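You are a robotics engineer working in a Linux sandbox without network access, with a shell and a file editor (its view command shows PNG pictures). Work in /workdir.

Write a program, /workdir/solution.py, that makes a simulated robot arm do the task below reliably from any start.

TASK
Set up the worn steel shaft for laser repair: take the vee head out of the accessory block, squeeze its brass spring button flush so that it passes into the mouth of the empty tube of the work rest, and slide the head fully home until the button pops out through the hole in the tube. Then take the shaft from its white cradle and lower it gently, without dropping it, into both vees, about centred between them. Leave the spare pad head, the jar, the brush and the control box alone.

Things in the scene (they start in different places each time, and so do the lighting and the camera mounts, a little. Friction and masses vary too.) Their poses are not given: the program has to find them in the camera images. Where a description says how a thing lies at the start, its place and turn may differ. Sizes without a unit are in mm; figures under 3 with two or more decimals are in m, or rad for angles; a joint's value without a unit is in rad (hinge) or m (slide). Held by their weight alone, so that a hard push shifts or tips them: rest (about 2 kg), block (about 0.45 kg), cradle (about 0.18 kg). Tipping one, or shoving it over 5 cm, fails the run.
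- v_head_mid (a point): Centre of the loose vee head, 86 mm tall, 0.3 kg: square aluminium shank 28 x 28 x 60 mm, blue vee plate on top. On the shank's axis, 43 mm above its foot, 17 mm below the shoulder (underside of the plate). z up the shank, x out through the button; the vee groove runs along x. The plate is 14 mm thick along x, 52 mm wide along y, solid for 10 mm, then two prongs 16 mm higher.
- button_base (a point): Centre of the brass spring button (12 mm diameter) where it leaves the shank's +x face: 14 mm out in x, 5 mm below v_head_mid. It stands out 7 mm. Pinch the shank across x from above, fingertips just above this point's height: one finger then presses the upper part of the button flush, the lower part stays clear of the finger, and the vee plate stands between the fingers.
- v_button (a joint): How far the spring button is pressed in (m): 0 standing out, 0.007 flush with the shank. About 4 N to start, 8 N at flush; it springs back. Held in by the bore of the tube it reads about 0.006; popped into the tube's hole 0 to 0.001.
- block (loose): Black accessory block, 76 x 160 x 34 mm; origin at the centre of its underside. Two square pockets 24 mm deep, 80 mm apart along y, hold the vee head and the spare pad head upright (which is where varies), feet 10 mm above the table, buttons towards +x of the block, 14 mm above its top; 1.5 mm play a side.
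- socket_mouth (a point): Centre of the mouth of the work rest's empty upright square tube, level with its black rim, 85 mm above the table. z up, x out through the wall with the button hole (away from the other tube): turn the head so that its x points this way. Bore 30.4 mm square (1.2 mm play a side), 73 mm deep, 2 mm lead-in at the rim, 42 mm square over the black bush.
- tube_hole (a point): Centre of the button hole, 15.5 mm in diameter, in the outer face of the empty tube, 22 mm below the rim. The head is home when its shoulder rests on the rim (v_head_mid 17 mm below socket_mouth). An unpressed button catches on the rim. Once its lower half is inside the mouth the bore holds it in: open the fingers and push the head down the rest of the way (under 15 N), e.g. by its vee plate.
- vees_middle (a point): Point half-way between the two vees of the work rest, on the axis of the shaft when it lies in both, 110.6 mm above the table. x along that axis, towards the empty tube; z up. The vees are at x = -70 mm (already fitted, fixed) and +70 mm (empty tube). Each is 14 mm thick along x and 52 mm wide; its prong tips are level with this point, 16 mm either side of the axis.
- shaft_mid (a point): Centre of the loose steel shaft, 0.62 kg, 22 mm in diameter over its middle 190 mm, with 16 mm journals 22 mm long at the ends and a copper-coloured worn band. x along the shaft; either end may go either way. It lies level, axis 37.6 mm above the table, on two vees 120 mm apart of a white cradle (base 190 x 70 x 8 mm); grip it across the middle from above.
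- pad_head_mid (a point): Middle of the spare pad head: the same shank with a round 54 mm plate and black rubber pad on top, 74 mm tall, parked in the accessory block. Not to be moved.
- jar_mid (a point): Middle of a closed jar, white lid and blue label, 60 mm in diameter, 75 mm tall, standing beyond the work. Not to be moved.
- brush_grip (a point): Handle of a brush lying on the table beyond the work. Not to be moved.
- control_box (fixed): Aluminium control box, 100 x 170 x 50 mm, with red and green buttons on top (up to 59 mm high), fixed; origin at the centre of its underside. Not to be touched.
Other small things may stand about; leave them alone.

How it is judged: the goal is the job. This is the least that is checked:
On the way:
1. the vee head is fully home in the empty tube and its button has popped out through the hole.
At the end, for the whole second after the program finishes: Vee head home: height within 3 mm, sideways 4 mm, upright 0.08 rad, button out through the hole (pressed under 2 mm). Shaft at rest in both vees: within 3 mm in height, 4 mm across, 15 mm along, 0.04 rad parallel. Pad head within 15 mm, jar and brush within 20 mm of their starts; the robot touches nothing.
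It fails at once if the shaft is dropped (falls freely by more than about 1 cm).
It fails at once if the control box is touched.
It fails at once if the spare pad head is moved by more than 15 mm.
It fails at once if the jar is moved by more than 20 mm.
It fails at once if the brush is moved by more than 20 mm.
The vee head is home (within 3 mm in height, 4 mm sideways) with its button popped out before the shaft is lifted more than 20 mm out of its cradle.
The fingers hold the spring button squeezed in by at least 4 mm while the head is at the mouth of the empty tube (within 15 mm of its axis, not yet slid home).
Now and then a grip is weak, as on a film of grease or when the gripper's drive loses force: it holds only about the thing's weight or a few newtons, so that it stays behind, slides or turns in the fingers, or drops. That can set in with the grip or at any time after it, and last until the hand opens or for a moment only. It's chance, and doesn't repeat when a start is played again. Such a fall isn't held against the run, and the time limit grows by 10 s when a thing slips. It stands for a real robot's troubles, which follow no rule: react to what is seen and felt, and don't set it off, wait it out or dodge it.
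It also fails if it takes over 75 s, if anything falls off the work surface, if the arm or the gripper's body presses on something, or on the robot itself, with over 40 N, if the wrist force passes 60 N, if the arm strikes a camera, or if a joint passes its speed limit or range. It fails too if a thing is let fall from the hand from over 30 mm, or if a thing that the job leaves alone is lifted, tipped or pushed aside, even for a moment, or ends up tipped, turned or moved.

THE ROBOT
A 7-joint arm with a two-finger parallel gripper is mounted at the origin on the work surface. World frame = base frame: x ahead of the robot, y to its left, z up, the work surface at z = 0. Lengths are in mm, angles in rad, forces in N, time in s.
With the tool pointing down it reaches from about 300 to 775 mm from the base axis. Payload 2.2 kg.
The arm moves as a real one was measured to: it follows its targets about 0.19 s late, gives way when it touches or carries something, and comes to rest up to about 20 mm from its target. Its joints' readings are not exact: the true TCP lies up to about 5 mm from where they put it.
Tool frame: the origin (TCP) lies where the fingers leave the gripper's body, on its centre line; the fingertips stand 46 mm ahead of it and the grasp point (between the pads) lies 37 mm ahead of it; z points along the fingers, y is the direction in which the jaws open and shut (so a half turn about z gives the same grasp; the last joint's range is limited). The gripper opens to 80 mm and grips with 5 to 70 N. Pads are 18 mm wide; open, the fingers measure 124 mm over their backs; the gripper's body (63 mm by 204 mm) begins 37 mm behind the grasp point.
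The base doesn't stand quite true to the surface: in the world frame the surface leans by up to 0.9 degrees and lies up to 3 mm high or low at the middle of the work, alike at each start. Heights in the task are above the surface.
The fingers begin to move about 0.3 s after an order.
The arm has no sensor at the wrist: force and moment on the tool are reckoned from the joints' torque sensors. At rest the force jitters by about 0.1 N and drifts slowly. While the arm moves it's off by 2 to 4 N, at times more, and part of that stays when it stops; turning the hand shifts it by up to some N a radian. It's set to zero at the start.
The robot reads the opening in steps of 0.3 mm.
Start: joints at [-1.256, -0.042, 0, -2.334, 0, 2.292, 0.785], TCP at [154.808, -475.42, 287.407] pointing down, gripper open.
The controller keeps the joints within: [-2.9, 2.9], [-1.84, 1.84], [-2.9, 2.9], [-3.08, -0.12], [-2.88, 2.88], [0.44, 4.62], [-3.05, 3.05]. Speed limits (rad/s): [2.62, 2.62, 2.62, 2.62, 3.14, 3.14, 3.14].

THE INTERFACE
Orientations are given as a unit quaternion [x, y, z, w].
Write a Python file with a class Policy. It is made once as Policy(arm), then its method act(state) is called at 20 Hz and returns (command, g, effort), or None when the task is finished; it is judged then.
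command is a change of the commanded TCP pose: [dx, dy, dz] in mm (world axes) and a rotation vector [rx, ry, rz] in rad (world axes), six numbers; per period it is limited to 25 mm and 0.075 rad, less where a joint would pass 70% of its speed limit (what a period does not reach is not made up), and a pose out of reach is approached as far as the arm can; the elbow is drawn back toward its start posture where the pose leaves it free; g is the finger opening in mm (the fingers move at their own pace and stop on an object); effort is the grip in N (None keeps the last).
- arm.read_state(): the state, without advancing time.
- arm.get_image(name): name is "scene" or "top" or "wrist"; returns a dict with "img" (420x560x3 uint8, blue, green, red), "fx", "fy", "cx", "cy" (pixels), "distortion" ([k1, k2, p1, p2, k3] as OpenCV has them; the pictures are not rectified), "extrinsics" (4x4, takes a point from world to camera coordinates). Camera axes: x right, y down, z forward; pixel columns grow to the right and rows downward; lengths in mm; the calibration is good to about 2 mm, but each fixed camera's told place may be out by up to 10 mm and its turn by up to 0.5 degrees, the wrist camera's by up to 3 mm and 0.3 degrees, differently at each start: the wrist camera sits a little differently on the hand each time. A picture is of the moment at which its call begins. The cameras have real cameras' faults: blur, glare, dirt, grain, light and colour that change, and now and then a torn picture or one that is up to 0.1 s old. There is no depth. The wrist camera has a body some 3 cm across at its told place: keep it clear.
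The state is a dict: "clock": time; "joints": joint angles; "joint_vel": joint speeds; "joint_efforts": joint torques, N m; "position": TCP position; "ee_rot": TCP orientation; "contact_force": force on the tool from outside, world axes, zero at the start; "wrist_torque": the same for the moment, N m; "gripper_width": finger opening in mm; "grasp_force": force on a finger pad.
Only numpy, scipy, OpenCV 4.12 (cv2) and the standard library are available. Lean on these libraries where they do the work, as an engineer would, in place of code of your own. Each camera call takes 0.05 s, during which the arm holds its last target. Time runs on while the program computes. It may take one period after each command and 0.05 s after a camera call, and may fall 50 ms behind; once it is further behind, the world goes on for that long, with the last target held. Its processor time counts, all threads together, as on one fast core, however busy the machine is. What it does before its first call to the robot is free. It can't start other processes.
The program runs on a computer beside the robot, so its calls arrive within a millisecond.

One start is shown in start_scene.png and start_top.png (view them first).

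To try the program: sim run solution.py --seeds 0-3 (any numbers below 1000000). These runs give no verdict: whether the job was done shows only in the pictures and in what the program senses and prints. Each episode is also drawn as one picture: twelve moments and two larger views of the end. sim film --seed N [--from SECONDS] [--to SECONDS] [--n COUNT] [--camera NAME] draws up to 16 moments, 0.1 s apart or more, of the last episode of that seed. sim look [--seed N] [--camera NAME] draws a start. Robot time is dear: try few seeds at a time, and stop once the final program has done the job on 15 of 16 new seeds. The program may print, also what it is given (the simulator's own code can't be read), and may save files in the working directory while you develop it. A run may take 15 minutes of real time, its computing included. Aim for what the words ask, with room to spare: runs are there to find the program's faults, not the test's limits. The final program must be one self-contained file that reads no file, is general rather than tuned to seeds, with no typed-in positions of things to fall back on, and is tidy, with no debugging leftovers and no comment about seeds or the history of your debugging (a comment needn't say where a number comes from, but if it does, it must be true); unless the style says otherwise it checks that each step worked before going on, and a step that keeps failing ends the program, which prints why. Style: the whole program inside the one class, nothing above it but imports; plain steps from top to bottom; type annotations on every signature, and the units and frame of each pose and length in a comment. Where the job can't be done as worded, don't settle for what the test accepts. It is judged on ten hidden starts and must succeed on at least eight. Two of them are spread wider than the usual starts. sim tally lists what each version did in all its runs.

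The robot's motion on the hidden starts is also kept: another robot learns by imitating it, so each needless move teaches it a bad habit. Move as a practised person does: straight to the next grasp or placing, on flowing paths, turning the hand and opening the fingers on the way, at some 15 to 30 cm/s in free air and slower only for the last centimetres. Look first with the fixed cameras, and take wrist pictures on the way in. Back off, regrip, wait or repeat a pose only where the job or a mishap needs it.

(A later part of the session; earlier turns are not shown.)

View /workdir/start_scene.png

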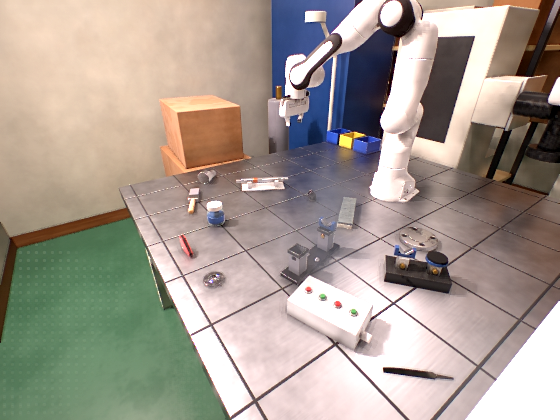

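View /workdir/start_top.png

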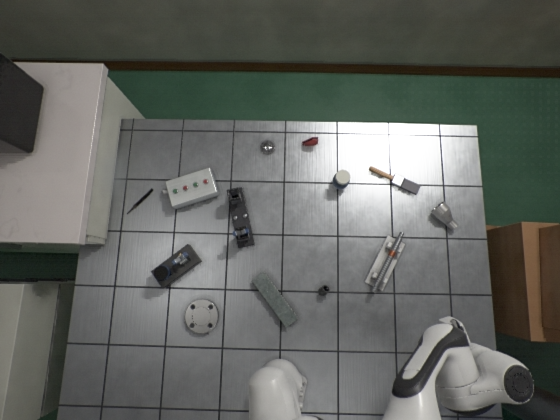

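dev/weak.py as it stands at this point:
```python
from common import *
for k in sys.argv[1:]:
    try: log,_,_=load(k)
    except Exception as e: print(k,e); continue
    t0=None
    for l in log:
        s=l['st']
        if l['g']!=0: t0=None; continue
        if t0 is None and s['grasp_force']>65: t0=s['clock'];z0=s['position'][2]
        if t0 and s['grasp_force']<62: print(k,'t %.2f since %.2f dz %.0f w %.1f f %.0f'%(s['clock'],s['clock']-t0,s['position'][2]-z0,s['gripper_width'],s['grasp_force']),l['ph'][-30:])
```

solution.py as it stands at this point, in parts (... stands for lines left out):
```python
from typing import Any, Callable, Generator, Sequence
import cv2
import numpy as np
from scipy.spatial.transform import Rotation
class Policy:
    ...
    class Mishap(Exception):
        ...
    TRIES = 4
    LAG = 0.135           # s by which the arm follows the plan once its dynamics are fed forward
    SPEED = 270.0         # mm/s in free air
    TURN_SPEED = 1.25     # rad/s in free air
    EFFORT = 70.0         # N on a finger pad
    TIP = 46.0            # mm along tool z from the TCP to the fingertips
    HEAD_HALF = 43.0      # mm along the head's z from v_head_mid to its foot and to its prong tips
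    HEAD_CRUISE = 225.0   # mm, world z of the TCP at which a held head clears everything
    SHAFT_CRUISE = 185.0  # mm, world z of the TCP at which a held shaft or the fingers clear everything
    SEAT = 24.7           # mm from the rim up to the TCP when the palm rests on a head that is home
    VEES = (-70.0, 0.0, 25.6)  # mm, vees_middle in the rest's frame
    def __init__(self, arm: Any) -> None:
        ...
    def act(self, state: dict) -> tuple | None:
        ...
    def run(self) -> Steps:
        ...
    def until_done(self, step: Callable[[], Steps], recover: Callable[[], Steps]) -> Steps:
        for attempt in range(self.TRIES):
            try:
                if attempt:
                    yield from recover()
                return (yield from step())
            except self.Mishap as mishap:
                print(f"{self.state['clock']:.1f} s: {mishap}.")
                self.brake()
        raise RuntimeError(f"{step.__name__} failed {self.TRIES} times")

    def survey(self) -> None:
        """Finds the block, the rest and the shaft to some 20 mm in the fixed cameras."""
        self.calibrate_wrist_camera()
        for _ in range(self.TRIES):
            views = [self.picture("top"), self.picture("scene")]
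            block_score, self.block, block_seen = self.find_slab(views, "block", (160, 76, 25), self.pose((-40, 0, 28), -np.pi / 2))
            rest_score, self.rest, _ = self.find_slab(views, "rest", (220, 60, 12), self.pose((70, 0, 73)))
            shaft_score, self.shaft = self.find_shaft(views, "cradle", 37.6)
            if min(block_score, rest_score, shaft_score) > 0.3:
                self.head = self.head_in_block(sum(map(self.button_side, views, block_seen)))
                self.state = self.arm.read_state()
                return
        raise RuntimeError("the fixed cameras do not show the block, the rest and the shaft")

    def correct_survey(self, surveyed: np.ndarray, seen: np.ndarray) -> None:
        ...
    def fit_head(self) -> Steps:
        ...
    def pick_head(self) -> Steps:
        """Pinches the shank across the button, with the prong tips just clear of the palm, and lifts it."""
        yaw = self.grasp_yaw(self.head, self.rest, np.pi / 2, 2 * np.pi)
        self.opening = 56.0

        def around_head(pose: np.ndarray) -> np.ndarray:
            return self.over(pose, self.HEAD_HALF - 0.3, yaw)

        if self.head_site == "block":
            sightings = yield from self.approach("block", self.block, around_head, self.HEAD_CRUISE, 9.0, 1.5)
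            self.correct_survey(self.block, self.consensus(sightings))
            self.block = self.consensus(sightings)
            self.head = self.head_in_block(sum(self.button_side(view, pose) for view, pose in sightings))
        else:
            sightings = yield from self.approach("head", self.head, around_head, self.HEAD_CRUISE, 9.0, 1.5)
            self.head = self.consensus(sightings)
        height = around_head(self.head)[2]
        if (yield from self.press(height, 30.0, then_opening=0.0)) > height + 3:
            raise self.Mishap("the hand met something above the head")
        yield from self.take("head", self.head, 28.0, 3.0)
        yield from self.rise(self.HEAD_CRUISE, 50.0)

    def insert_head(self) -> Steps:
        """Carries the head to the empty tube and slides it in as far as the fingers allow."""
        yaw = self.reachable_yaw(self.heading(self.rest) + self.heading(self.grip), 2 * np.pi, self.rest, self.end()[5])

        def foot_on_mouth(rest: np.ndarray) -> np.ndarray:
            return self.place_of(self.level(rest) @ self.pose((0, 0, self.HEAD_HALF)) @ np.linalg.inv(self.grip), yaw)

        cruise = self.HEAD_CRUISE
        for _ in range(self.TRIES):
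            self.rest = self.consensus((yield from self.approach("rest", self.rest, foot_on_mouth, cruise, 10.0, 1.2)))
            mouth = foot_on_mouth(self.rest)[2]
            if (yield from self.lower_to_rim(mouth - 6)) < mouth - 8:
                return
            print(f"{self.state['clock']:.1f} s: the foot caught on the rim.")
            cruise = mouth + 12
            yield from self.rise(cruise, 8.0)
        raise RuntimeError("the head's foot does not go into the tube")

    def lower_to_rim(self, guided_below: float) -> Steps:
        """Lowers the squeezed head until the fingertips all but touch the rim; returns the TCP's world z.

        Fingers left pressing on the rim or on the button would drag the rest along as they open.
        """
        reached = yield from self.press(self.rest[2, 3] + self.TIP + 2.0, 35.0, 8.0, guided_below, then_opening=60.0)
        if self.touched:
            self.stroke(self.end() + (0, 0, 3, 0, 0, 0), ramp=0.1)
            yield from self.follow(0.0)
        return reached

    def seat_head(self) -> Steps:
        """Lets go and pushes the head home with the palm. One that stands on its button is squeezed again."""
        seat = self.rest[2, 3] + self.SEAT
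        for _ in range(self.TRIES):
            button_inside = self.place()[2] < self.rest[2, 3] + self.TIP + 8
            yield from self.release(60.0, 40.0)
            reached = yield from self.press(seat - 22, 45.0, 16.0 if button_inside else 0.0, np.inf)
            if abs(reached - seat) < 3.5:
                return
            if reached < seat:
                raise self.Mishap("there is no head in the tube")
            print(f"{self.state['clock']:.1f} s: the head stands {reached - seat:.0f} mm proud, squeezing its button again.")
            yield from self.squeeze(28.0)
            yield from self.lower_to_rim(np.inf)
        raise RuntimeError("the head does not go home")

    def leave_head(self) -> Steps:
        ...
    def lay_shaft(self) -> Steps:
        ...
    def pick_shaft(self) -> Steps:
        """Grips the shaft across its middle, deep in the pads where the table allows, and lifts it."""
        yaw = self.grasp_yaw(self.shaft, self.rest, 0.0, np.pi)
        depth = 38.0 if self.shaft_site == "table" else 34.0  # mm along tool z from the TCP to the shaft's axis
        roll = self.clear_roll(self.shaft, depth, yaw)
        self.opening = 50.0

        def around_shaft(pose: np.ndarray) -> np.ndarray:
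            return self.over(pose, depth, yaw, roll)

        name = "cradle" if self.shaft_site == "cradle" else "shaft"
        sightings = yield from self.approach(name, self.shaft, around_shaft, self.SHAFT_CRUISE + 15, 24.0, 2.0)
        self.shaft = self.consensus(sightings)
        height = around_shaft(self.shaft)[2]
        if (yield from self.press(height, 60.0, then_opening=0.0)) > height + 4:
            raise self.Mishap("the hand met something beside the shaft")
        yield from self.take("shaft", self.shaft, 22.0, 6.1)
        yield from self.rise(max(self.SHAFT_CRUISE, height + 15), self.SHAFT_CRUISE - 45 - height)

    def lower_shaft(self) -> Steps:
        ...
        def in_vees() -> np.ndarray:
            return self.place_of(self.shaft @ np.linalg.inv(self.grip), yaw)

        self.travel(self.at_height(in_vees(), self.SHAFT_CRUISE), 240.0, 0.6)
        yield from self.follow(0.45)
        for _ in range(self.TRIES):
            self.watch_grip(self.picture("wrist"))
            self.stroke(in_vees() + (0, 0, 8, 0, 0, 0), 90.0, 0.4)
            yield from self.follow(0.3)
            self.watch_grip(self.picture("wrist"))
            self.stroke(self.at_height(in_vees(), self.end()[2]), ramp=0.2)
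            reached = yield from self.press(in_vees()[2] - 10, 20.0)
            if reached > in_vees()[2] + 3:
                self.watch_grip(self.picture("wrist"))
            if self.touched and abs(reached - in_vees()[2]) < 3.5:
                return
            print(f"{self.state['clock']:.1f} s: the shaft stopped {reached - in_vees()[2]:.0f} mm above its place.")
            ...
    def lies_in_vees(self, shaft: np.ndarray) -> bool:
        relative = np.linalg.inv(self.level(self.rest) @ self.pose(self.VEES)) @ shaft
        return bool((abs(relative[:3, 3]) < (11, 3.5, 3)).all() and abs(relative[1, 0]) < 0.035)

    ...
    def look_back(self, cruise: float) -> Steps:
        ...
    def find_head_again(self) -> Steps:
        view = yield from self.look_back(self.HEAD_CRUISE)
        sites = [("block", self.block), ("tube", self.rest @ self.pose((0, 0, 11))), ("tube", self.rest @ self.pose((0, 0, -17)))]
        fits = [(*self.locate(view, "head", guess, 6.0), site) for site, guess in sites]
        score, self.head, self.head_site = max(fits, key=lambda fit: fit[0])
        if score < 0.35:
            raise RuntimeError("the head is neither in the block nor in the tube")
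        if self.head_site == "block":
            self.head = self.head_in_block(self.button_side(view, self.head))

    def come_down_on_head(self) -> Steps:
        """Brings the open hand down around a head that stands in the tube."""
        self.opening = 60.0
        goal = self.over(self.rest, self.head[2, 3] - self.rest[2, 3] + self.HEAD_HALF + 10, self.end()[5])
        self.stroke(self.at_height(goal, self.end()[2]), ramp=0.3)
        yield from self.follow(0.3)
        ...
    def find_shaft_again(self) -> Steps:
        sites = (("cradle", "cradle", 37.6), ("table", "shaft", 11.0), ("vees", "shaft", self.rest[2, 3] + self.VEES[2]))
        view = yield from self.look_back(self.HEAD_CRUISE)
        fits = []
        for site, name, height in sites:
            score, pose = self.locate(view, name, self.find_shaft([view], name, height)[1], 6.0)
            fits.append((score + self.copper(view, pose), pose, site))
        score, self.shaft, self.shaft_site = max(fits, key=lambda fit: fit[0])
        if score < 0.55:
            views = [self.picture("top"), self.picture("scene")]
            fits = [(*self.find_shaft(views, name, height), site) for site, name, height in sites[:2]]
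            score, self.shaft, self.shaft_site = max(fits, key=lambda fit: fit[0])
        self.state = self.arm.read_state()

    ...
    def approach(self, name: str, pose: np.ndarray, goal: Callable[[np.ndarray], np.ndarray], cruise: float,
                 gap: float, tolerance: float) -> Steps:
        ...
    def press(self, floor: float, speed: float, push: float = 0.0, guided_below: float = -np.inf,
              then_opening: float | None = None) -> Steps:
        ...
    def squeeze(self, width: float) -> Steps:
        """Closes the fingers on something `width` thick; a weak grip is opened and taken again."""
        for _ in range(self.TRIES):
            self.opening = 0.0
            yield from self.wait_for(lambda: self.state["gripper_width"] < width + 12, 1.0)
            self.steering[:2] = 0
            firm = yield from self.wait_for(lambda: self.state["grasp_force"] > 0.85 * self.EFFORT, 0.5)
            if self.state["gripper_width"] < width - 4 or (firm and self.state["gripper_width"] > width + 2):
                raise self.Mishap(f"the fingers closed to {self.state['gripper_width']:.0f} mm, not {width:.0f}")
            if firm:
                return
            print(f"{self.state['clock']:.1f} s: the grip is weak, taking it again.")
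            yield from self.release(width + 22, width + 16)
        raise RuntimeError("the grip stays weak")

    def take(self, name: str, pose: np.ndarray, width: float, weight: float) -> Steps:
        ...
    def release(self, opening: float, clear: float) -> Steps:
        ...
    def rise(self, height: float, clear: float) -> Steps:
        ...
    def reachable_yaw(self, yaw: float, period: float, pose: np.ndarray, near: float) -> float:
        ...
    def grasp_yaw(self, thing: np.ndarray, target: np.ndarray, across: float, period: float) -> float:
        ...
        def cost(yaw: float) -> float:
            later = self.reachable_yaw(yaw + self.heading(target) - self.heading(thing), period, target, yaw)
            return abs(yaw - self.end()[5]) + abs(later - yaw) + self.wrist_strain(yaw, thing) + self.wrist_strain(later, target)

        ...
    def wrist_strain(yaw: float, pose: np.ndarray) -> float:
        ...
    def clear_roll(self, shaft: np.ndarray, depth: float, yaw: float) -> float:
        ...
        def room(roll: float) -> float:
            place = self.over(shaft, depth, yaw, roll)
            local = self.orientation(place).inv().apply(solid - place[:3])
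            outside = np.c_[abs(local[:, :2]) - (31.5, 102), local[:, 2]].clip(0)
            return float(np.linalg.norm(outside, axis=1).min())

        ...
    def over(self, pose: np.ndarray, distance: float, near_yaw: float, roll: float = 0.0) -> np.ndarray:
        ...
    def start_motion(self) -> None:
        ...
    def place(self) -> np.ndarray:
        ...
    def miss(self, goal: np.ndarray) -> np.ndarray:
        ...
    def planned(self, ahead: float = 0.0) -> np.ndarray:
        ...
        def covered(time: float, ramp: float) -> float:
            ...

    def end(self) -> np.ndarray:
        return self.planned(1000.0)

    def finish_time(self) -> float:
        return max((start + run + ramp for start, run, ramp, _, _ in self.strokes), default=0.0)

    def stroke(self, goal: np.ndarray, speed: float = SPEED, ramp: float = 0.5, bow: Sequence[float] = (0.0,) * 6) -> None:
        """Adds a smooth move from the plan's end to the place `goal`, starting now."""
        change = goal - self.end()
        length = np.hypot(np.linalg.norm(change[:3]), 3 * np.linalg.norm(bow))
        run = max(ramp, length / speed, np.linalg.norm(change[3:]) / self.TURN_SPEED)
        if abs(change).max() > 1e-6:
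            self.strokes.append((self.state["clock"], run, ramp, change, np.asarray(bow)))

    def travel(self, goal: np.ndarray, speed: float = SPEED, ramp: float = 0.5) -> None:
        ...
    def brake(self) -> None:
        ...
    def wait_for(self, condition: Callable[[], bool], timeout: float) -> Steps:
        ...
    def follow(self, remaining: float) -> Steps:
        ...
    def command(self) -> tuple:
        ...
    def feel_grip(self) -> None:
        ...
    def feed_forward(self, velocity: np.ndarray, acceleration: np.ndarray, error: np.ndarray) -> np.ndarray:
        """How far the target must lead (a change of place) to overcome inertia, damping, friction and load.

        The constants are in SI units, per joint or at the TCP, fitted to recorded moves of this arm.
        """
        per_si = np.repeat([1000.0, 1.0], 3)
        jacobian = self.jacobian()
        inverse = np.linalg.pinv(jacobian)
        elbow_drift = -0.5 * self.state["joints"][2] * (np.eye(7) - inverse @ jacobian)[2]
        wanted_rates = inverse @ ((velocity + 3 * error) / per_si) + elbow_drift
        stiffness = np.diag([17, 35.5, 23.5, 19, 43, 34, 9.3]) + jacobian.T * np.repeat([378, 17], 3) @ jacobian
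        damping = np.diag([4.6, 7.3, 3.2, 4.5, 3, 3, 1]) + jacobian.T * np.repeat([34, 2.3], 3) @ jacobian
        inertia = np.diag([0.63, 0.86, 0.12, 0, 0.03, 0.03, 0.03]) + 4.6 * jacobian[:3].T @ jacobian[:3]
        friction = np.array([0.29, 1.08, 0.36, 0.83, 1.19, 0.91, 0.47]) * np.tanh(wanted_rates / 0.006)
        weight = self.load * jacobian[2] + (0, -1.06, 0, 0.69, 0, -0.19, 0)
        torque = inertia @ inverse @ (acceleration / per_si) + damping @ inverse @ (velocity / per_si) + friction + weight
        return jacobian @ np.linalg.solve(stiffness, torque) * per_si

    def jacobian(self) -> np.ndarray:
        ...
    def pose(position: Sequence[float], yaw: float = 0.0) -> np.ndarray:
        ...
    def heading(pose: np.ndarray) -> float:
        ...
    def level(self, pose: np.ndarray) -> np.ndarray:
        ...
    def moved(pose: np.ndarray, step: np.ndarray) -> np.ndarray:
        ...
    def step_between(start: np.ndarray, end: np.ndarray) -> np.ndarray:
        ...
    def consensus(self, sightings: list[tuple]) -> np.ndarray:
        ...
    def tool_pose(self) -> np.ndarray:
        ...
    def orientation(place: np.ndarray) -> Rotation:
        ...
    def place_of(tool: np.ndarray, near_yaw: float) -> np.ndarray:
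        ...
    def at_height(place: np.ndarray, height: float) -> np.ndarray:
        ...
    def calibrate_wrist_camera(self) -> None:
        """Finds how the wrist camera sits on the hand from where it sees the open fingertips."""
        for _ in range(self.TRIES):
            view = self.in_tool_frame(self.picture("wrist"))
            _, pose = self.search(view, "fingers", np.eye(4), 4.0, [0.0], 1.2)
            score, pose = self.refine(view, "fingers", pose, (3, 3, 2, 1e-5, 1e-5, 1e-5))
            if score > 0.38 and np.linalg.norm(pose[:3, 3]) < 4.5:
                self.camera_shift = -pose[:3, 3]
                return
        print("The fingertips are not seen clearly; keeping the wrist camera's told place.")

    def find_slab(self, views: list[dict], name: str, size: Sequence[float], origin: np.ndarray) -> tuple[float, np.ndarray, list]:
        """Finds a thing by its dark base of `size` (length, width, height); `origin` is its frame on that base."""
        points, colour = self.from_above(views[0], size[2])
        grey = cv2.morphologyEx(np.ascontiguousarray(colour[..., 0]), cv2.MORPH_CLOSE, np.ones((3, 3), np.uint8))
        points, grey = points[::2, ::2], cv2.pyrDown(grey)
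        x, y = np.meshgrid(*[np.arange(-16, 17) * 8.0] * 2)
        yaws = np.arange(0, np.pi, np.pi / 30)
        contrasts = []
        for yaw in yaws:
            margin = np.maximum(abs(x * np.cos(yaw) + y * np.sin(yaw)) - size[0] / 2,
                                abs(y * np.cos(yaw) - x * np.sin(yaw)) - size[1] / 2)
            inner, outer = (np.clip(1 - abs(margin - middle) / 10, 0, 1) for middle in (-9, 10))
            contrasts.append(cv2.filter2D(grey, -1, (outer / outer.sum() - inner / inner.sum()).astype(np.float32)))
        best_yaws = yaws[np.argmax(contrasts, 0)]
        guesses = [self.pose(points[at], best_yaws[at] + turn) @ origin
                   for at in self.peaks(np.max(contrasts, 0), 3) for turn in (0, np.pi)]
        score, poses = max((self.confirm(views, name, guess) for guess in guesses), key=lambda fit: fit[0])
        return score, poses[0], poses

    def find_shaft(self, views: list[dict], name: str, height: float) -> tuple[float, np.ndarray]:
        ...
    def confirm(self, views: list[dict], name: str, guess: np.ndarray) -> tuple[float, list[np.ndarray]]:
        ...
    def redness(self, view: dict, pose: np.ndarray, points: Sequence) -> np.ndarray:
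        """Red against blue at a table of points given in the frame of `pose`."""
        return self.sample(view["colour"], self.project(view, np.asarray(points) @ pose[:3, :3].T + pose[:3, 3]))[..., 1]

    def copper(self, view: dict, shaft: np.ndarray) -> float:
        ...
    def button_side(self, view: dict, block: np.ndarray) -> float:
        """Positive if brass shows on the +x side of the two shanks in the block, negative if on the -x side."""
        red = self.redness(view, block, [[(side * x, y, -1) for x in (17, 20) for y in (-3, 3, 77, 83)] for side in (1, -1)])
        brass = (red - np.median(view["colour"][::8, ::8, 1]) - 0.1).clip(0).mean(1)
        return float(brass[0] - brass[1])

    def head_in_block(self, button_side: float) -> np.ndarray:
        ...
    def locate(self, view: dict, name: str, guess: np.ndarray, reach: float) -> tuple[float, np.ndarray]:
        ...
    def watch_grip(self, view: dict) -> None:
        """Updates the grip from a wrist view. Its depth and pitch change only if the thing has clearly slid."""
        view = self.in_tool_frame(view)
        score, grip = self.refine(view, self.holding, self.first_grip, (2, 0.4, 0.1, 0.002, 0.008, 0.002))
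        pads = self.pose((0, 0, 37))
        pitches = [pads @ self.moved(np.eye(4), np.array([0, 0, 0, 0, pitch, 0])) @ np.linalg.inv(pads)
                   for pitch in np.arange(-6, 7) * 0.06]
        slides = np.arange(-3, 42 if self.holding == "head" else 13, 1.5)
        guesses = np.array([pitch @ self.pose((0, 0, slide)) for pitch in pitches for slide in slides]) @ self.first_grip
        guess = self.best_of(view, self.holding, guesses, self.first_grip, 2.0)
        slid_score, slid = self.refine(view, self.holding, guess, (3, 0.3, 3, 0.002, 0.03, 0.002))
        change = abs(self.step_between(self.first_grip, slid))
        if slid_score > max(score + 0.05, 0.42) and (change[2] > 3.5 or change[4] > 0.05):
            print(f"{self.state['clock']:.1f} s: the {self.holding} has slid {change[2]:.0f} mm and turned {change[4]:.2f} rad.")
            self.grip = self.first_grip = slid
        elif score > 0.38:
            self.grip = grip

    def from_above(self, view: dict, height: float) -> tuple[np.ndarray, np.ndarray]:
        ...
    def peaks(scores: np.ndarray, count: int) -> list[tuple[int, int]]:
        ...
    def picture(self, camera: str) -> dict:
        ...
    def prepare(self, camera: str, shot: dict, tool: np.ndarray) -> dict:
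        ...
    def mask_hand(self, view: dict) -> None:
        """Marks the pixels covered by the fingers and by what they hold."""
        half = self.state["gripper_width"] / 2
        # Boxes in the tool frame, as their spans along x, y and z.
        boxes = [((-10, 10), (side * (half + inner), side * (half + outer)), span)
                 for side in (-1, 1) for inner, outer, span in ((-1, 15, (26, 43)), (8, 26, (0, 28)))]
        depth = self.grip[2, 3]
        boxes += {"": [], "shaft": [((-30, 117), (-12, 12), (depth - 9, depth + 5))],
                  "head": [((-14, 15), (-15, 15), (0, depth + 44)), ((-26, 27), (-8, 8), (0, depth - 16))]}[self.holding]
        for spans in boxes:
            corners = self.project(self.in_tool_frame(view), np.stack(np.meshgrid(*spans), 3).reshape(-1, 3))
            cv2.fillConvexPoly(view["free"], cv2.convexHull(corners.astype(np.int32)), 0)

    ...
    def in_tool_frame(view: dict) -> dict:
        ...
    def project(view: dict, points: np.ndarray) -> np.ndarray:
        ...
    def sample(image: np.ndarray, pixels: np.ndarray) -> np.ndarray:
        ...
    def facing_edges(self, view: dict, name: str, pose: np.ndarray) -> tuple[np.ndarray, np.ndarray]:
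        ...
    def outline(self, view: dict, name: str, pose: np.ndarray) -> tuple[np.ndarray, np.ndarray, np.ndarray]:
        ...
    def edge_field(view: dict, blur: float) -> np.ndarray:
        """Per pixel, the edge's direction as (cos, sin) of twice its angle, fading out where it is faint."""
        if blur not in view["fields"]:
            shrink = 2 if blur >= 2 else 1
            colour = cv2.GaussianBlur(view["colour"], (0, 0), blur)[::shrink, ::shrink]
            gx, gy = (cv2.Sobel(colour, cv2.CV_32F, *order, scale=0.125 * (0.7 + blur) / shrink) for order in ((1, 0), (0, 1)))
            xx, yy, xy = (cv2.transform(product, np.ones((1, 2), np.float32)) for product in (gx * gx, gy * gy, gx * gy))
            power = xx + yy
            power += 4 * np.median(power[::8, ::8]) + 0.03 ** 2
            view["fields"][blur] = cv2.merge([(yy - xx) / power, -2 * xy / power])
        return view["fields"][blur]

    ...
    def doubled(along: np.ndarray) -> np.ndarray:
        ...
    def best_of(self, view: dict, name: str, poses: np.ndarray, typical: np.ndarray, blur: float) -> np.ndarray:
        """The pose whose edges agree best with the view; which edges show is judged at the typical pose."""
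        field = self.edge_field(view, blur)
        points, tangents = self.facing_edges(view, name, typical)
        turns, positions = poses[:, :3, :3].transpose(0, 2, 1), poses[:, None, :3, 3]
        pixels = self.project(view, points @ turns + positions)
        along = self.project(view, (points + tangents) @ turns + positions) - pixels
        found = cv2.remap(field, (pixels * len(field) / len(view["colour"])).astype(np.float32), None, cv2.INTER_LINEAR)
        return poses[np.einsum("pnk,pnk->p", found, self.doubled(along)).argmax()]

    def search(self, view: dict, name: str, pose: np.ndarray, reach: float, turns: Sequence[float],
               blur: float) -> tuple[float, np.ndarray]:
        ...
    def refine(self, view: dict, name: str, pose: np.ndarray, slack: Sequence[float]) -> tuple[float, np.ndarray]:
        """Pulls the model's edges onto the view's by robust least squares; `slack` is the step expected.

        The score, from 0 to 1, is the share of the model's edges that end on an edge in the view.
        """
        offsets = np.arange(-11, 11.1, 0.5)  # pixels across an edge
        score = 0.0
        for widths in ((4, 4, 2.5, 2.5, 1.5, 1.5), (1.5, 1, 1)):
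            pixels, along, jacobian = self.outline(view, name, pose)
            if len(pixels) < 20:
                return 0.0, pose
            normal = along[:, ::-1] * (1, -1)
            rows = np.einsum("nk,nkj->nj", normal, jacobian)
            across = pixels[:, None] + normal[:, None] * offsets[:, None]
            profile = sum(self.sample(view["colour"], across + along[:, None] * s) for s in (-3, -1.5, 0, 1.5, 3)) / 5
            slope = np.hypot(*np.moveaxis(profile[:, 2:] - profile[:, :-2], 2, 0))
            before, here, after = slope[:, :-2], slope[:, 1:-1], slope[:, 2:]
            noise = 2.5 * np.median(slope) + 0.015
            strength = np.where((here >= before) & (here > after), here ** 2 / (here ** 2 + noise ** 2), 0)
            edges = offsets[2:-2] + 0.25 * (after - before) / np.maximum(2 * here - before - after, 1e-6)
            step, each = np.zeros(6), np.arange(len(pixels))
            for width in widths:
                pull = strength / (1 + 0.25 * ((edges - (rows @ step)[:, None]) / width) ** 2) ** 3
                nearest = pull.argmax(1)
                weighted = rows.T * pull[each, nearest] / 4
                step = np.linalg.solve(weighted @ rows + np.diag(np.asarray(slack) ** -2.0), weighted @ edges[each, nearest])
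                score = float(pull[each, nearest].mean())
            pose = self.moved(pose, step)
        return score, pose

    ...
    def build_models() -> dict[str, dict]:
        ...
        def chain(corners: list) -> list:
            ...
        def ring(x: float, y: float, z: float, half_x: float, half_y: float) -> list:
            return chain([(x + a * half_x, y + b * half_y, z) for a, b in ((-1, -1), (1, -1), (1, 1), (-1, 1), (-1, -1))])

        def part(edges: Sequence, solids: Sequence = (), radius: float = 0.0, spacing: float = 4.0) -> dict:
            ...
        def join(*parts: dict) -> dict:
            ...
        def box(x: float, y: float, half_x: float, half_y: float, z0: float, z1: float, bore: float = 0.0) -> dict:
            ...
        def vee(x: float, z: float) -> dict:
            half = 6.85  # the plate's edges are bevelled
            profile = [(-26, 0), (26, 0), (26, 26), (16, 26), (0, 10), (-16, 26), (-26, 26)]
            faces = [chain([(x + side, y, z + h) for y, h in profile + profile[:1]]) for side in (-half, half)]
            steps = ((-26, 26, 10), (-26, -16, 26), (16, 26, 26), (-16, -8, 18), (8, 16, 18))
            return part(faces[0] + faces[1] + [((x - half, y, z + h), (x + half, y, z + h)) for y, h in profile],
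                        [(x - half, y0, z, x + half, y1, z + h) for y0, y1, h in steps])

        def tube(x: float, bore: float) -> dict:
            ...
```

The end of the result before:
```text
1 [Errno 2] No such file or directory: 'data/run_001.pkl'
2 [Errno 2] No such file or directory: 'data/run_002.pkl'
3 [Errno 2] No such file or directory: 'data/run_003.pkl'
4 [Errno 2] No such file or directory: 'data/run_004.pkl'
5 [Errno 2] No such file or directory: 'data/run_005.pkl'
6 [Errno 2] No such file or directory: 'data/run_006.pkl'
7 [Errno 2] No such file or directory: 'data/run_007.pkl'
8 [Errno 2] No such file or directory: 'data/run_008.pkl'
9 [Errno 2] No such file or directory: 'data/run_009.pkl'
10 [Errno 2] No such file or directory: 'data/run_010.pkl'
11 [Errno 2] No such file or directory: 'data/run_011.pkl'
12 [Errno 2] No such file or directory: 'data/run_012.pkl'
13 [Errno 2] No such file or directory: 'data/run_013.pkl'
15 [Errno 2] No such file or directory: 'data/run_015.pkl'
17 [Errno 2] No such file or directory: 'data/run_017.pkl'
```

```bash
cd /workdir && export OMP_NUM_THREADS=1 OPENBLAS_NUM_THREADS=1; python3 dev/weak.py 1 2 3 4 5 6 7 8 9 10 11 12 13 15 17 | awk '{c[$1]++; if(c[$1]<9)print}'
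```

```text
3 t 6.42 since 1.75 dz 123 w 27.8 f 27 _head/approach/follow/wait_for
3 t 6.47 since 1.80 dz 123 w 27.8 f 20 _head/approach/follow/wait_for
6 t 10.98 since 5.20 dz 51 w 27.8 f 26 insert_head/press
7 t 19.76 since 1.15 dz 107 w 21.1 f 39 lay_shaft/follow/wait_for
7 t 19.81 since 1.20 dz 107 w 21.1 f 37 lay_shaft/follow/wait_for
12 t 5.78 since 1.55 dz 123 w 32.1 f 5 _head/approach/follow/wait_for
12 t 5.83 since 1.60 dz 123 w 33.7 f 5 _head/approach/follow/wait_for
12 t 6.08 since 1.85 dz 123 w 28.8 f 7 _head/approach/follow/wait_for
12 t 6.12 since 1.90 dz 123 w 29.1 f 7 _head/approach/follow/wait_for
12 t 6.38 since 2.15 dz 122 w 27.8 f 56 _head/approach/follow/wait_for
12 t 6.42 since 2.20 dz 122 w 27.8 f 47 _head/approach/follow/wait_for
12 t 6.47 since 2.25 dz 122 w 27.8 f 46 _head/approach/follow/wait_for
12 t 6.53 since 2.30 dz 122 w 27.8 f 46 _head/approach/follow/wait_for
13 t 18.42 since 0.50 dz -0 w 27.5 f 55 _head/lower_to_rim/press/press
13 t 18.47 since 0.55 dz -1 w 27.8 f 29 _head/lower_to_rim/press/press
13 t 18.52 since 0.60 dz -1 w 27.8 f 24 
15 t 18.60 since 0.35 dz 9 w 23.3 f 0 shaft/pick_shaft/rise/wait_for
15 t 18.65 since 0.40 dz 16 w 26.9 f 0 shaft/pick_shaft/rise/wait_for
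15 t 18.70 since 0.45 dz 26 w 29.1 f 0 shaft/pick_shaft/rise/wait_for
15 t 18.75 since 0.50 dz 37 w 29.7 f 0 shaft/pick_shaft/rise/wait_for
15 t 18.80 since 0.55 dz 49 w 30.0 f 0 ft/lower_shaft/follow/wait_for
15 t 18.85 since 0.60 dz 60 w 30.0 f 0 ft/lower_shaft/follow/wait_for
15 t 18.90 since 0.65 dz 71 w 30.0 f 0 ft/lower_shaft/follow/wait_for
15 t 18.95 since 0.70 dz 81 w 30.0 f 0 ft/lower_shaft/follow/wait_for
17 t 16.38 since 1.20 dz 113 w 23.3 f 0 ft/lower_shaft/follow/wait_for
17 t 16.43 since 1.25 dz 114 w 26.9 f 0 ft/lower_shaft/follow/wait_for
17 t 16.48 since 1.30 dz 117 w 31.8 f 0 ft/lower_shaft/follow/wait_for
17 t 16.52 since 1.35 dz 120 w 36.7 f 0 ft/lower_shaft/follow/wait_for
17 t 16.57 since 1.40 dz 122 w 37.3 f 0 ft/lower_shaft/follow/wait_for
17 t 16.62 since 1.45 dz 124 w 34.3 f 0 ft/lower_shaft/follow/wait_for
17 t 16.68 since 1.50 dz 124 w 30.0 f 0 ft/lower_shaft/follow/wait_for
17 t 16.73 since 1.55 dz 124 w 25.1 f 0 ft/lower_shaft/follow/wait_for
```

```bash
cd /workdir && export OMP_NUM_THREADS=1 OPENBLAS_NUM_THREADS=1; python3 dev/weak.py 12 | tail -n +5 | head -30; python3 dev/weak.py 13;  python3 dev/weak.py 14 16 | head -5
```

```text
12 t 6.38 since 2.15 dz 122 w 27.8 f 56 _head/approach/follow/wait_for
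12 t 6.42 since 2.20 dz 122 w 27.8 f 47 _head/approach/follow/wait_for
12 t 6.47 since 2.25 dz 122 w 27.8 f 46 _head/approach/follow/wait_for
12 t 6.53 since 2.30 dz 122 w 27.8 f 46 _head/approach/follow/wait_for
12 t 6.58 since 2.35 dz 122 w 27.8 f 46 _head/approach/follow/wait_for
12 t 6.62 since 2.40 dz 122 w 27.8 f 46 _head/approach/follow/wait_for
12 t 6.67 since 2.45 dz 123 w 27.8 f 46 _head/approach/follow/wait_for
12 t 6.72 since 2.50 dz 123 w 27.8 f 46 _head/approach/follow/wait_for
12 t 6.78 since 2.55 dz 123 w 27.8 f 46 _head/approach/follow/wait_for
12 t 6.83 since 2.60 dz 123 w 27.8 f 46 _head/approach/follow/wait_for
12 t 6.88 since 2.65 dz 124 w 27.8 f 46 _head/approach/follow/wait_for
12 t 6.92 since 2.70 dz 124 w 27.8 f 46 _head/approach/follow/wait_for
12 t 6.97 since 2.75 dz 124 w 27.8 f 46 _head/approach/follow/wait_for
12 t 7.03 since 2.80 dz 124 w 27.8 f 46 _head/approach/follow/wait_for
12 t 7.08 since 2.85 dz 123 w 27.8 f 46 _head/approach/follow/wait_for
12 t 7.17 since 2.95 dz 123 w 27.8 f 46 sert_head/insert_head/approach
12 t 7.28 since 3.05 dz 122 w 27.8 f 46 sert_head/insert_head/approach
12 t 7.38 since 3.15 dz 122 w 27.8 f 46 sert_head/insert_head/approach
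12 t 7.47 since 3.25 dz 122 w 27.8 f 46 sert_head/insert_head/approach
12 t 7.58 since 3.35 dz 122 w 27.8 f 46 sert_head/insert_head/approach
12 t 7.67 since 3.45 dz 122 w 27.8 f 46 sert_head/insert_head/approach
12 t 7.78 since 3.55 dz 119 w 27.8 f 46 sert_head/insert_head/approach
12 t 7.88 since 3.65 dz 112 w 27.8 f 46 sert_head/insert_head/approach
12 t 7.97 since 3.75 dz 101 w 27.8 f 46 sert_head/insert_head/approach
12 t 8.07 since 3.85 dz 90 w 27.8 f 46 _head/lower_to_rim/press/press
12 t 8.12 since 3.90 dz 86 w 27.8 f 46 _head/lower_to_rim/press/press
12 t 8.18 since 3.95 dz 83 w 27.8 f 46 _head/lower_to_rim/press/press
12 t 8.22 since 4.00 dz 81 w 27.8 f 46 _head/lower_to_rim/press/press
12 t 8.28 since 4.05 dz 79 w 27.8 f 46 _head/lower_to_rim/press/press
12 t 8.32 since 4.10 dz 78 w 27.8 f 46 _head/lower_to_rim/press/press
13 t 18.42 since 0.50 dz -0 w 27.5 f 55 _head/lower_to_rim/press/press
13 t 18.47 since 0.55 dz -1 w 27.8 f 29 _head/lower_to_rim/press/press
13 t 18.52 since 0.60 dz -1 w 27.8 f 24 
14 t 7.02 since 0.35 dz 8 w 30.0 f 6 t_head/pick_head/rise/wait_for
14 t 7.07 since 0.40 dz 13 w 34.0 f 4 t_head/pick_head/rise/wait_for
14 t 7.12 since 0.45 dz 21 w 37.6 f 0 t_head/pick_head/rise/wait_for
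14 t 7.17 since 0.50 dz 31 w 39.2 f 0 _head/approach/follow/wait_for
14 t 7.22 since 0.55 dz 42 w 39.8 f 0 _head/approach/follow/wait_for
```

```bash
cd /workdir && export OMP_NUM_THREADS=1 OPENBLAS_NUM_THREADS=1; cat dev/t4.py dev/common.py
```

View /workdir/start_top.png

```text
from common import *
D=[pickle.load(open(f'data/start_{k}.pkl','rb')) for k in range(16)]
f=lambda P:np.r_[P[:2,3],np.degrees(V.heading(P))].round()
for k,d in enumerate(D):
  for a in ('','2'):
    t=time.process_time()
    vs=[V.prepare('top',d['top'+a],None),V.prepare('scene',d['scene'+a],None)]
    s1,b,bs=V.find_slab(vs,"block",(160,76,25),V.pose((-40,0,28),-np.pi/2));s2,r,_=V.find_slab(vs,"rest",(220,60,12),V.pose((70,0,73)));t1=time.process_time()
    s3,s=V.find_shaft(vs,'cradle',37.6)
    V.state=d['state'];v=V.in_tool_frame(V.prepare('wrist',d['wrist'],V.tool_pose()));_,p=V.search(v,'fingers',np.eye(4),4,[0.],1.2);sc,p=V.refine(v,'fingers',p,(3,3,2,1e-5,1e-5,1e-5))
    V.shaft_site='cradle';V.rest=r;V.block=b
    print(k,f(b),f(r),f(s),np.array([s1,s2,s3]),'btn %.2f'%(sum(map(V.button_side,vs,bs))*np.sign(b[0,0])),round(t1-t,2),round(time.process_time()-t1,2),'%.2f'%sc,p[:3,3],'roll',V.clear_roll(s,34,V.heading(s)))
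import pickle,cv2,numpy as np,time,sys,glob
sys.path.insert(0,'/workdir')
from solution import Policy,Rotation
np.set_printoptions(precision=2,suppress=True,linewidth=200)
V=Policy(None);V.state={'gripper_width':80}
def draw(view,shot,items,f=2):
    im=cv2.undistort(shot['img'],view['matrix'],shot['distortion'])
    im=cv2.resize((255*(im/255.)**.7).astype('uint8'),None,fx=f,fy=f,interpolation=cv2.INTER_CUBIC)
    for (m,P),c in zip(items,[(0,0,255),(0,255,0),(255,0,255)]):
      if P is None: continue
      px,al,_=V.outline(view,m,P)
      for p,a in zip(px,al): cv2.line(im,tuple(np.int32(((p-a*1.5+.5)*f-.5)*16)),tuple(np.int32(((p+a*1.5+.5)*f-.5)*16)),c,1,cv2.LINE_AA,4)
    return im
def sheet(ims,n,path):
    ims=ims+[ims[0]*0]*(-len(ims)%n)
    cv2.imwrite(path,np.vstack([np.hstack(ims[i:i+n]) for i in range(0,len(ims),n)]))

def load(k):
    log,shots,looks=pickle.load(open('data/run_%03d.pkl'%int(k),'rb'))
    for s in shots:
        if s[2]['img'].ndim<3: s[2]['img']=cv2.imdecode(s[2]['img'],1)
    return log,shots,looks
```

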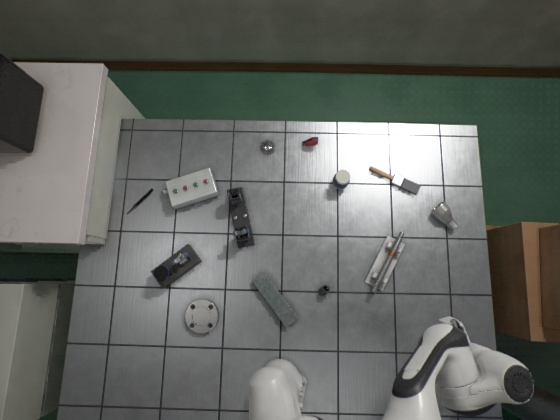

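```bash
cd /workdir && python3 - <<'E'
s=open('solution.py').read()
def rep(a,b):
    global s
    assert s.count(a)==1,(s.count(a),a)
    s=s.replace(a,b)
rep('''        if self.head_site == "block":
            sightings = yield from self.approach("block", self.block, around_head, self.HEAD_CRUISE, 9.0, 1.5)
            self.correct_survey(self.block, self.consensus(sightings))
            self.block = self.consensus(sightings)
            self.head = self.head_in_block(sum(self.button_side(view, pose) for view, pose in sightings))
        else:
            sightings = yield from self.approach("head", self.head, around_head, self.HEAD_CRUISE, 9.0, 1.5)
            self.head = self.consensus(sightings)
        height = around_head(self.head)[2]
''','''        sightings = yield from self.approach("block", self.block, around_head, self.HEAD_CRUISE, gap=9.0, tolerance=1.5)
        self.correct_survey(self.block, self.consensus(sightings))
        self.block = self.consensus(sightings)
        self.head = self.head_in_block(sum(self.button_side(view, pose) for view, pose in sightings))
        height = around_head(self.head)[2]  # mm, world z of the TCP
''')
rep('''        self.opening = 56.0
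''','''        self.opening = 56.0  # mm
''')
rep('''self.take("head", self.head, 28.0, 3.0)''','''self.take("head", self.head, width=28.0, weight=3.0)''')
rep('''self.take("shaft", self.shaft, 22.0, 6.1)''','''self.take("shaft", self.shaft, width=22.0, weight=6.1)''')
rep('''            block_score, self.block, block_seen = self.find_slab(views, "block", (160, 76, 25), self.pose((-40, 0, 28), -np.pi / 2))
''','''            block_origin = self.pose((-40, 0, 28), -np.pi / 2)
            block_score, self.block, block_seen = self.find_slab(views, "block", (160, 76, 25), block_origin)
''')
rep('''        cruise = self.HEAD_CRUISE
        for _ in range(self.TRIES):
            self.rest = self.consensus((yield from self.approach("rest", self.rest, foot_on_mouth, cruise, 10.0, 1.2)))
            mouth = foot_on_mouth(self.rest)[2]
''','''        cruise = self.HEAD_CRUISE
        for _ in range(self.TRIES):
            sightings = yield from self.approach("rest", self.rest, foot_on_mouth, cruise, gap=10.0, tolerance=1.2)
            self.rest = self.consensus(sightings)
            mouth = foot_on_mouth(self.rest)[2]  # mm, world z of the TCP when the foot is level with the rim
''')
rep('''        reached = yield from self.press(self.rest[2, 3] + self.TIP + 2.0, 35.0, 8.0, guided_below, then_opening=60.0)
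''','''        floor = self.rest[2, 3] + self.TIP + 2.0  # mm, world z of the TCP
        reached = yield from self.press(floor, 35.0, push=8.0, guided_below=guided_below, then_opening=60.0)
''')
rep('''        seat = self.rest[2, 3] + self.SEAT
''','''        seat = self.rest[2, 3] + self.SEAT  # mm, world z of the TCP
''')
rep('''45.0, 16.0 if button_inside else 0.0, np.inf)''','''45.0, push=16.0 if button_inside else 0.0, guided_below=np.inf)''')
rep('''            print(f"{self.state['clock']:.1f} s: the head stands {reached - seat:.0f} mm proud, squeezing its button again.")
''','''            self.report(f"the head stands {reached - seat:.0f} mm proud, squeezing its button again")
''')
rep('''print(f"{self.state['clock']:.1f} s: {mishap}.")''','''self.report(str(mishap))''')
rep('''print(f"{self.state['clock']:.1f} s: the foot caught on the rim.")''','''self.report("the foot caught on the rim")''')
rep('''print(f"{self.state['clock']:.1f} s: the shaft stopped {reached - in_vees()[2]:.0f} mm above its place.")''','''self.report(f"the shaft stopped {reached - in_vees()[2]:.0f} mm above its place")''')
rep('''print(f"{self.state['clock']:.1f} s: the grip is weak, taking it again.")''','''self.report("the grip is weak, taking it again")''')
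rep('''print(f"{self.state['clock']:.1f} s: the {self.holding} has slid {change[2]:.0f} mm and turned {change[4]:.2f} rad.")''','''self.report(f"the {self.holding} has slid {change[2]:.0f} mm and turned {change[4]:.2f} rad")''')
rep('''print("The fingertips are not seen clearly; keeping the wrist camera's told place.")''','''self.report("the fingertips are not seen clearly, keeping the wrist camera's told place")''')
rep('''    def survey(self) -> None:''','''    def report(self, event: str) -> None:
        print(f"{self.state['clock']:.1f} s: {event}.")

    def survey(self) -> None:''')
rep('''        self.opening = 50.0
''','''        self.opening = 50.0  # mm
''')
rep('''        sightings = yield from self.approach(name, self.shaft, around_shaft, self.SHAFT_CRUISE + 15, 24.0, 2.0)
        self.shaft = self.consensus(sightings)
        height = around_shaft(self.shaft)[2]
''','''        cruise = self.SHAFT_CRUISE + 15
        sightings = yield from self.approach(name, self.shaft, around_shaft, cruise, gap=24.0, tolerance=2.0)
        self.shaft = self.consensus(sightings)
        height = around_shaft(self.shaft)[2]  # mm, world z of the TCP
''')
rep('''        return bool((abs(relative[:3, 3]) < (11, 3.5, 3)).all() and abs(relative[1, 0]) < 0.035)
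''','''        limits = (11, 3.5, 3)  # mm along, across and above the vees
        return bool((abs(relative[:3, 3]) < limits).all() and abs(relative[1, 0]) < 0.035)
''')
rep('''        sites = [("block", self.block), ("tube", self.rest @ self.pose((0, 0, 11))), ("tube", self.rest @ self.pose((0, 0, -17)))]
        fits = [(*self.locate(view, "head", guess, 6.0), site) for site, guess in sites]
''','''        on_button, home = (self.rest @ self.pose((0, 0, z)) for z in (11, -17))  # mm above the rim
        sites = (("block", self.block), ("tube", on_button), ("tube", home))
        fits = [(*self.locate(view, "head", guess, 12.0), site) for site, guess in sites]
''')
rep('''        sites = (("cradle", "cradle", 37.6), ("table", "shaft", 11.0), ("vees", "shaft", self.rest[2, 3] + self.VEES[2]))
''','''        sites = (("cradle", "cradle", 37.6), ("table", "shaft", 11.0),  # site, model, world z of the axis in mm
                 ("vees", "shaft", self.rest[2, 3] + self.VEES[2]))
''')
rep('''            return abs(yaw - self.end()[5]) + abs(later - yaw) + self.wrist_strain(yaw, thing) + self.wrist_strain(later, target)
''','''            strain = self.wrist_strain(yaw, thing) + self.wrist_strain(later, target)
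            return abs(yaw - self.end()[5]) + abs(later - yaw) + strain
''')
rep('''            outside = np.c_[abs(local[:, :2]) - (31.5, 102), local[:, 2]].clip(0)
''','''            outside = np.c_[abs(local[:, :2]) - (31.5, 102), local[:, 2]].clip(0)  # mm off the body, tool frame
''')
rep('''    def stroke(self, goal: np.ndarray, speed: float = SPEED, ramp: float = 0.5, bow: Sequence[float] = (0.0,) * 6) -> None:''','''    def stroke(self, goal: np.ndarray, speed: float = SPEED, ramp: float = 0.5,
               bow: Sequence[float] = (0.0,) * 6) -> None:''')
rep('''        torque = inertia @ inverse @ (acceleration / per_si) + damping @ inverse @ (velocity / per_si) + friction + weight
        return jacobian @ np.linalg.solve(stiffness, torque) * per_si''','''        dynamics = inertia @ inverse @ (acceleration / per_si) + damping @ inverse @ (velocity / per_si)
        return jacobian @ np.linalg.solve(stiffness, dynamics + friction + weight) * per_si''')
rep('''    def find_slab(self, views: list[dict], name: str, size: Sequence[float], origin: np.ndarray) -> tuple[float, np.ndarray, list]:''','''    def find_slab(self, views: list[dict], name: str, size: Sequence[float],
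                  origin: np.ndarray) -> tuple[float, np.ndarray, list]:''')
rep('''        red = self.redness(view, block, [[(side * x, y, -1) for x in (17, 20) for y in (-3, 3, 77, 83)] for side in (1, -1)])
''','''        spots = [[(side * x, y, -1) for x in (17, 20) for y in (-3, 3, 77, 83)] for side in (1, -1)]  # mm, block frame
        red = self.redness(view, block, spots)
''')
rep('''            gx, gy = (cv2.Sobel(colour, cv2.CV_32F, *order, scale=0.125 * (0.7 + blur) / shrink) for order in ((1, 0), (0, 1)))
            xx, yy, xy = (cv2.transform(product, np.ones((1, 2), np.float32)) for product in (gx * gx, gy * gy, gx * gy))
''','''            scale = 0.125 * (0.7 + blur) / shrink
            gx, gy = (cv2.Sobel(colour, cv2.CV_32F, *order, scale=scale) for order in ((1, 0), (0, 1)))
            xx, yy, xy = (cv2.transform(term, np.ones((1, 2), np.float32)) for term in (gx * gx, gy * gy, gx * gy))
''')
rep('''        found = cv2.remap(field, (pixels * len(field) / len(view["colour"])).astype(np.float32), None, cv2.INTER_LINEAR)
''','''        at = pixels * len(field) / len(view["colour"])
        found = cv2.remap(field, at.astype(np.float32), None, cv2.INTER_LINEAR)
''')
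rep('''                step = np.linalg.solve(weighted @ rows + np.diag(np.asarray(slack) ** -2.0), weighted @ edges[each, nearest])
''','''                step = np.linalg.solve(weighted @ rows + prior, weighted @ edges[each, nearest])
''')
rep('''        score = 0.0
        for widths''','''        score, prior = 0.0, np.diag(np.asarray(slack) ** -2.0)
        for widths''')
rep('''            half = 6.85  # the plate's edges are bevelled''','''            half = 6.85  # mm, half the plate's thickness as its edges show in pictures''')
rep('''            return chain([(x + a * half_x, y + b * half_y, z) for a, b in ((-1, -1), (1, -1), (1, 1), (-1, 1), (-1, -1))])
''','''            signs = ((-1, -1), (1, -1), (1, 1), (-1, 1), (-1, -1))
            return chain([(x + a * half_x, y + b * half_y, z) for a, b in signs])
''')
open('solution.py','w').write(s)
E
awk 'length>120{print FILENAME": "FNR": "length}' solution.py; python3 -m pyflakes solution.py 2>&1 | head; wc -l solution.py; export OMP_NUM_THREADS=1; python3 dev/t4.py | cut -c1-150 | head -6
```

```text
solution.py: 676: 121
solution.py: 707: 121
solution.py: 765: 121
958 solution.py
0 [ 470. -207. -138.] [573. -49.   6.] [396. 329.   2.] [0.52 0.47 0.46] btn 0.30 0.47 0.1 0.53 [-1.12  1.09 -0.29] roll 0.0
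0 [ 470. -210. -140.] [573. -49.   6.] [396. 329.   2.] [0.53 0.46 0.44] btn 0.29 0.41 0.1 0.53 [-1.12  1.09 -0.29] roll 0.0
1 [ 500. -411.   14.] [524. 194.  44.] [446. 305.  20.] [0.5  0.55 0.47] btn 0.22 0.41 0.1 0.47 [-0.75 -1.95 -0.05] roll -0.32
1 [ 500. -411.   14.] [524. 194.  44.] [446. 305.  20.] [0.5  0.55 0.47] btn 0.22 0.41 0.1 0.47 [-0.75 -1.95 -0.05] roll -0.32
2 [ 532. -296.   -4.] [660.  87.  28.] [424. 315.   0.] [0.48 0.53 0.58] btn 0.24 0.44 0.13 0.55 [ 0.88  0.17 -0.69] roll 0.0
2 [ 532. -296.   -4.] [660.  87.  28.] [424. 315.   0.] [0.49 0.53 0.58] btn 0.24 0.48 0.11 0.55 [ 0.88  0.17 -0.69] roll 0.0
```

```bash
cd /workdir && sed -n '676p;707p;765p' solution.py && python3 - <<'E'
s=open('solution.py').read()
def rep(a,b):
    global s
    assert s.count(a)==1,(s.count(a),a)
    s=s.replace(a,b)
rep('''        return self.sample(view["colour"], self.project(view, np.asarray(points) @ pose[:3, :3].T + pose[:3, 3]))[..., 1]
''','''        pixels = self.project(view, np.asarray(points) @ pose[:3, :3].T + pose[:3, 3])
        return self.sample(view["colour"], pixels)[..., 1]
''')
rep('''        guesses = np.array([pitch @ self.pose((0, 0, slide)) for pitch in pitches for slide in slides]) @ self.first_grip
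        guess = self.best_of(view, self.holding, guesses, self.first_grip, 2.0)''','''        slips = np.array([pitch @ self.pose((0, 0, slide)) for pitch in pitches for slide in slides])
        guess = self.best_of(view, self.holding, slips @ self.first_grip, self.first_grip, 2.0)''')
rep('''        boxes += {"": [], "shaft": [((-30, 117), (-12, 12), (depth - 9, depth + 5))],
                  "head": [((-14, 15), (-15, 15), (0, depth + 44)), ((-26, 27), (-8, 8), (0, depth - 16))]}[self.holding]
        for spans in boxes:''','''        held = {"shaft": [((-30, 117), (-12, 12), (depth - 9, depth + 5))],
                "head": [((-14, 15), (-15, 15), (0, depth + 44)), ((-26, 27), (-8, 8), (0, depth - 16))]}
        for spans in boxes + held.get(self.holding, []):''')
rep("# Boxes in the tool frame, as their spans along x, y and z.","# Boxes in the tool frame, as their spans in mm along x, y and z.")
open('solution.py','w').write(s)
E
sim run solution.py --seeds 100-103
```

```text
        return self.sample(view["colour"], self.project(view, np.asarray(points) @ pose[:3, :3].T + pose[:3, 3]))[..., 1]
        guesses = np.array([pitch @ self.pose((0, 0, slide)) for pitch in pitches for slide in slides]) @ self.first_grip
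                  "head": [((-14, 15), (-15, 15), (0, depth + 44)), ((-26, 27), (-8, 8), (0, depth - 16))]}[self.holding]
seed 100: ran (23.49 s, 0.69 s of it while the program computed)
  peaks (forces smoothed over 0.04 s; joint_speed as a share of its limit): {'wrist_N': 16.07, 'joint_speed': 0.53}
  printed:
    Done: the head is home and the shaft lies in both vees.
seed 101: ran (21.48 s, 0.63 s of it while the program computed)
  peaks (forces smoothed over 0.04 s; joint_speed as a share of its limit): {'wrist_N': 16.73, 'joint_speed': 0.34}
  printed:
    Done: the head is home and the shaft lies in both vees.
seed 102: ran (20.93 s, 0.78 s of it while the program computed)
  peaks (forces smoothed over 0.04 s; joint_speed as a share of its limit): {'wrist_N': 15.89, 'joint_speed': 0.36}
  printed:
    Done: the head is home and the shaft lies in both vees.
seed 103: ran (23.28 s, 0.73 s of it while the program computed)
  peaks (forces smoothed over 0.04 s; joint_speed as a share of its limit): {'wrist_N': 15.4, 'joint_speed': 0.39}
  printed:
    Done: the head is home and the shaft lies in both vees.
seed 100 drawn, picture: /workdir/pics/film_39_100.png
seed 101 drawn, picture: /workdir/pics/film_39_101.png
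seed 102 drawn, picture: /workdir/pics/film_39_102.png
seed 103 drawn, picture: /workdir/pics/film_39_103.png
4 run
```

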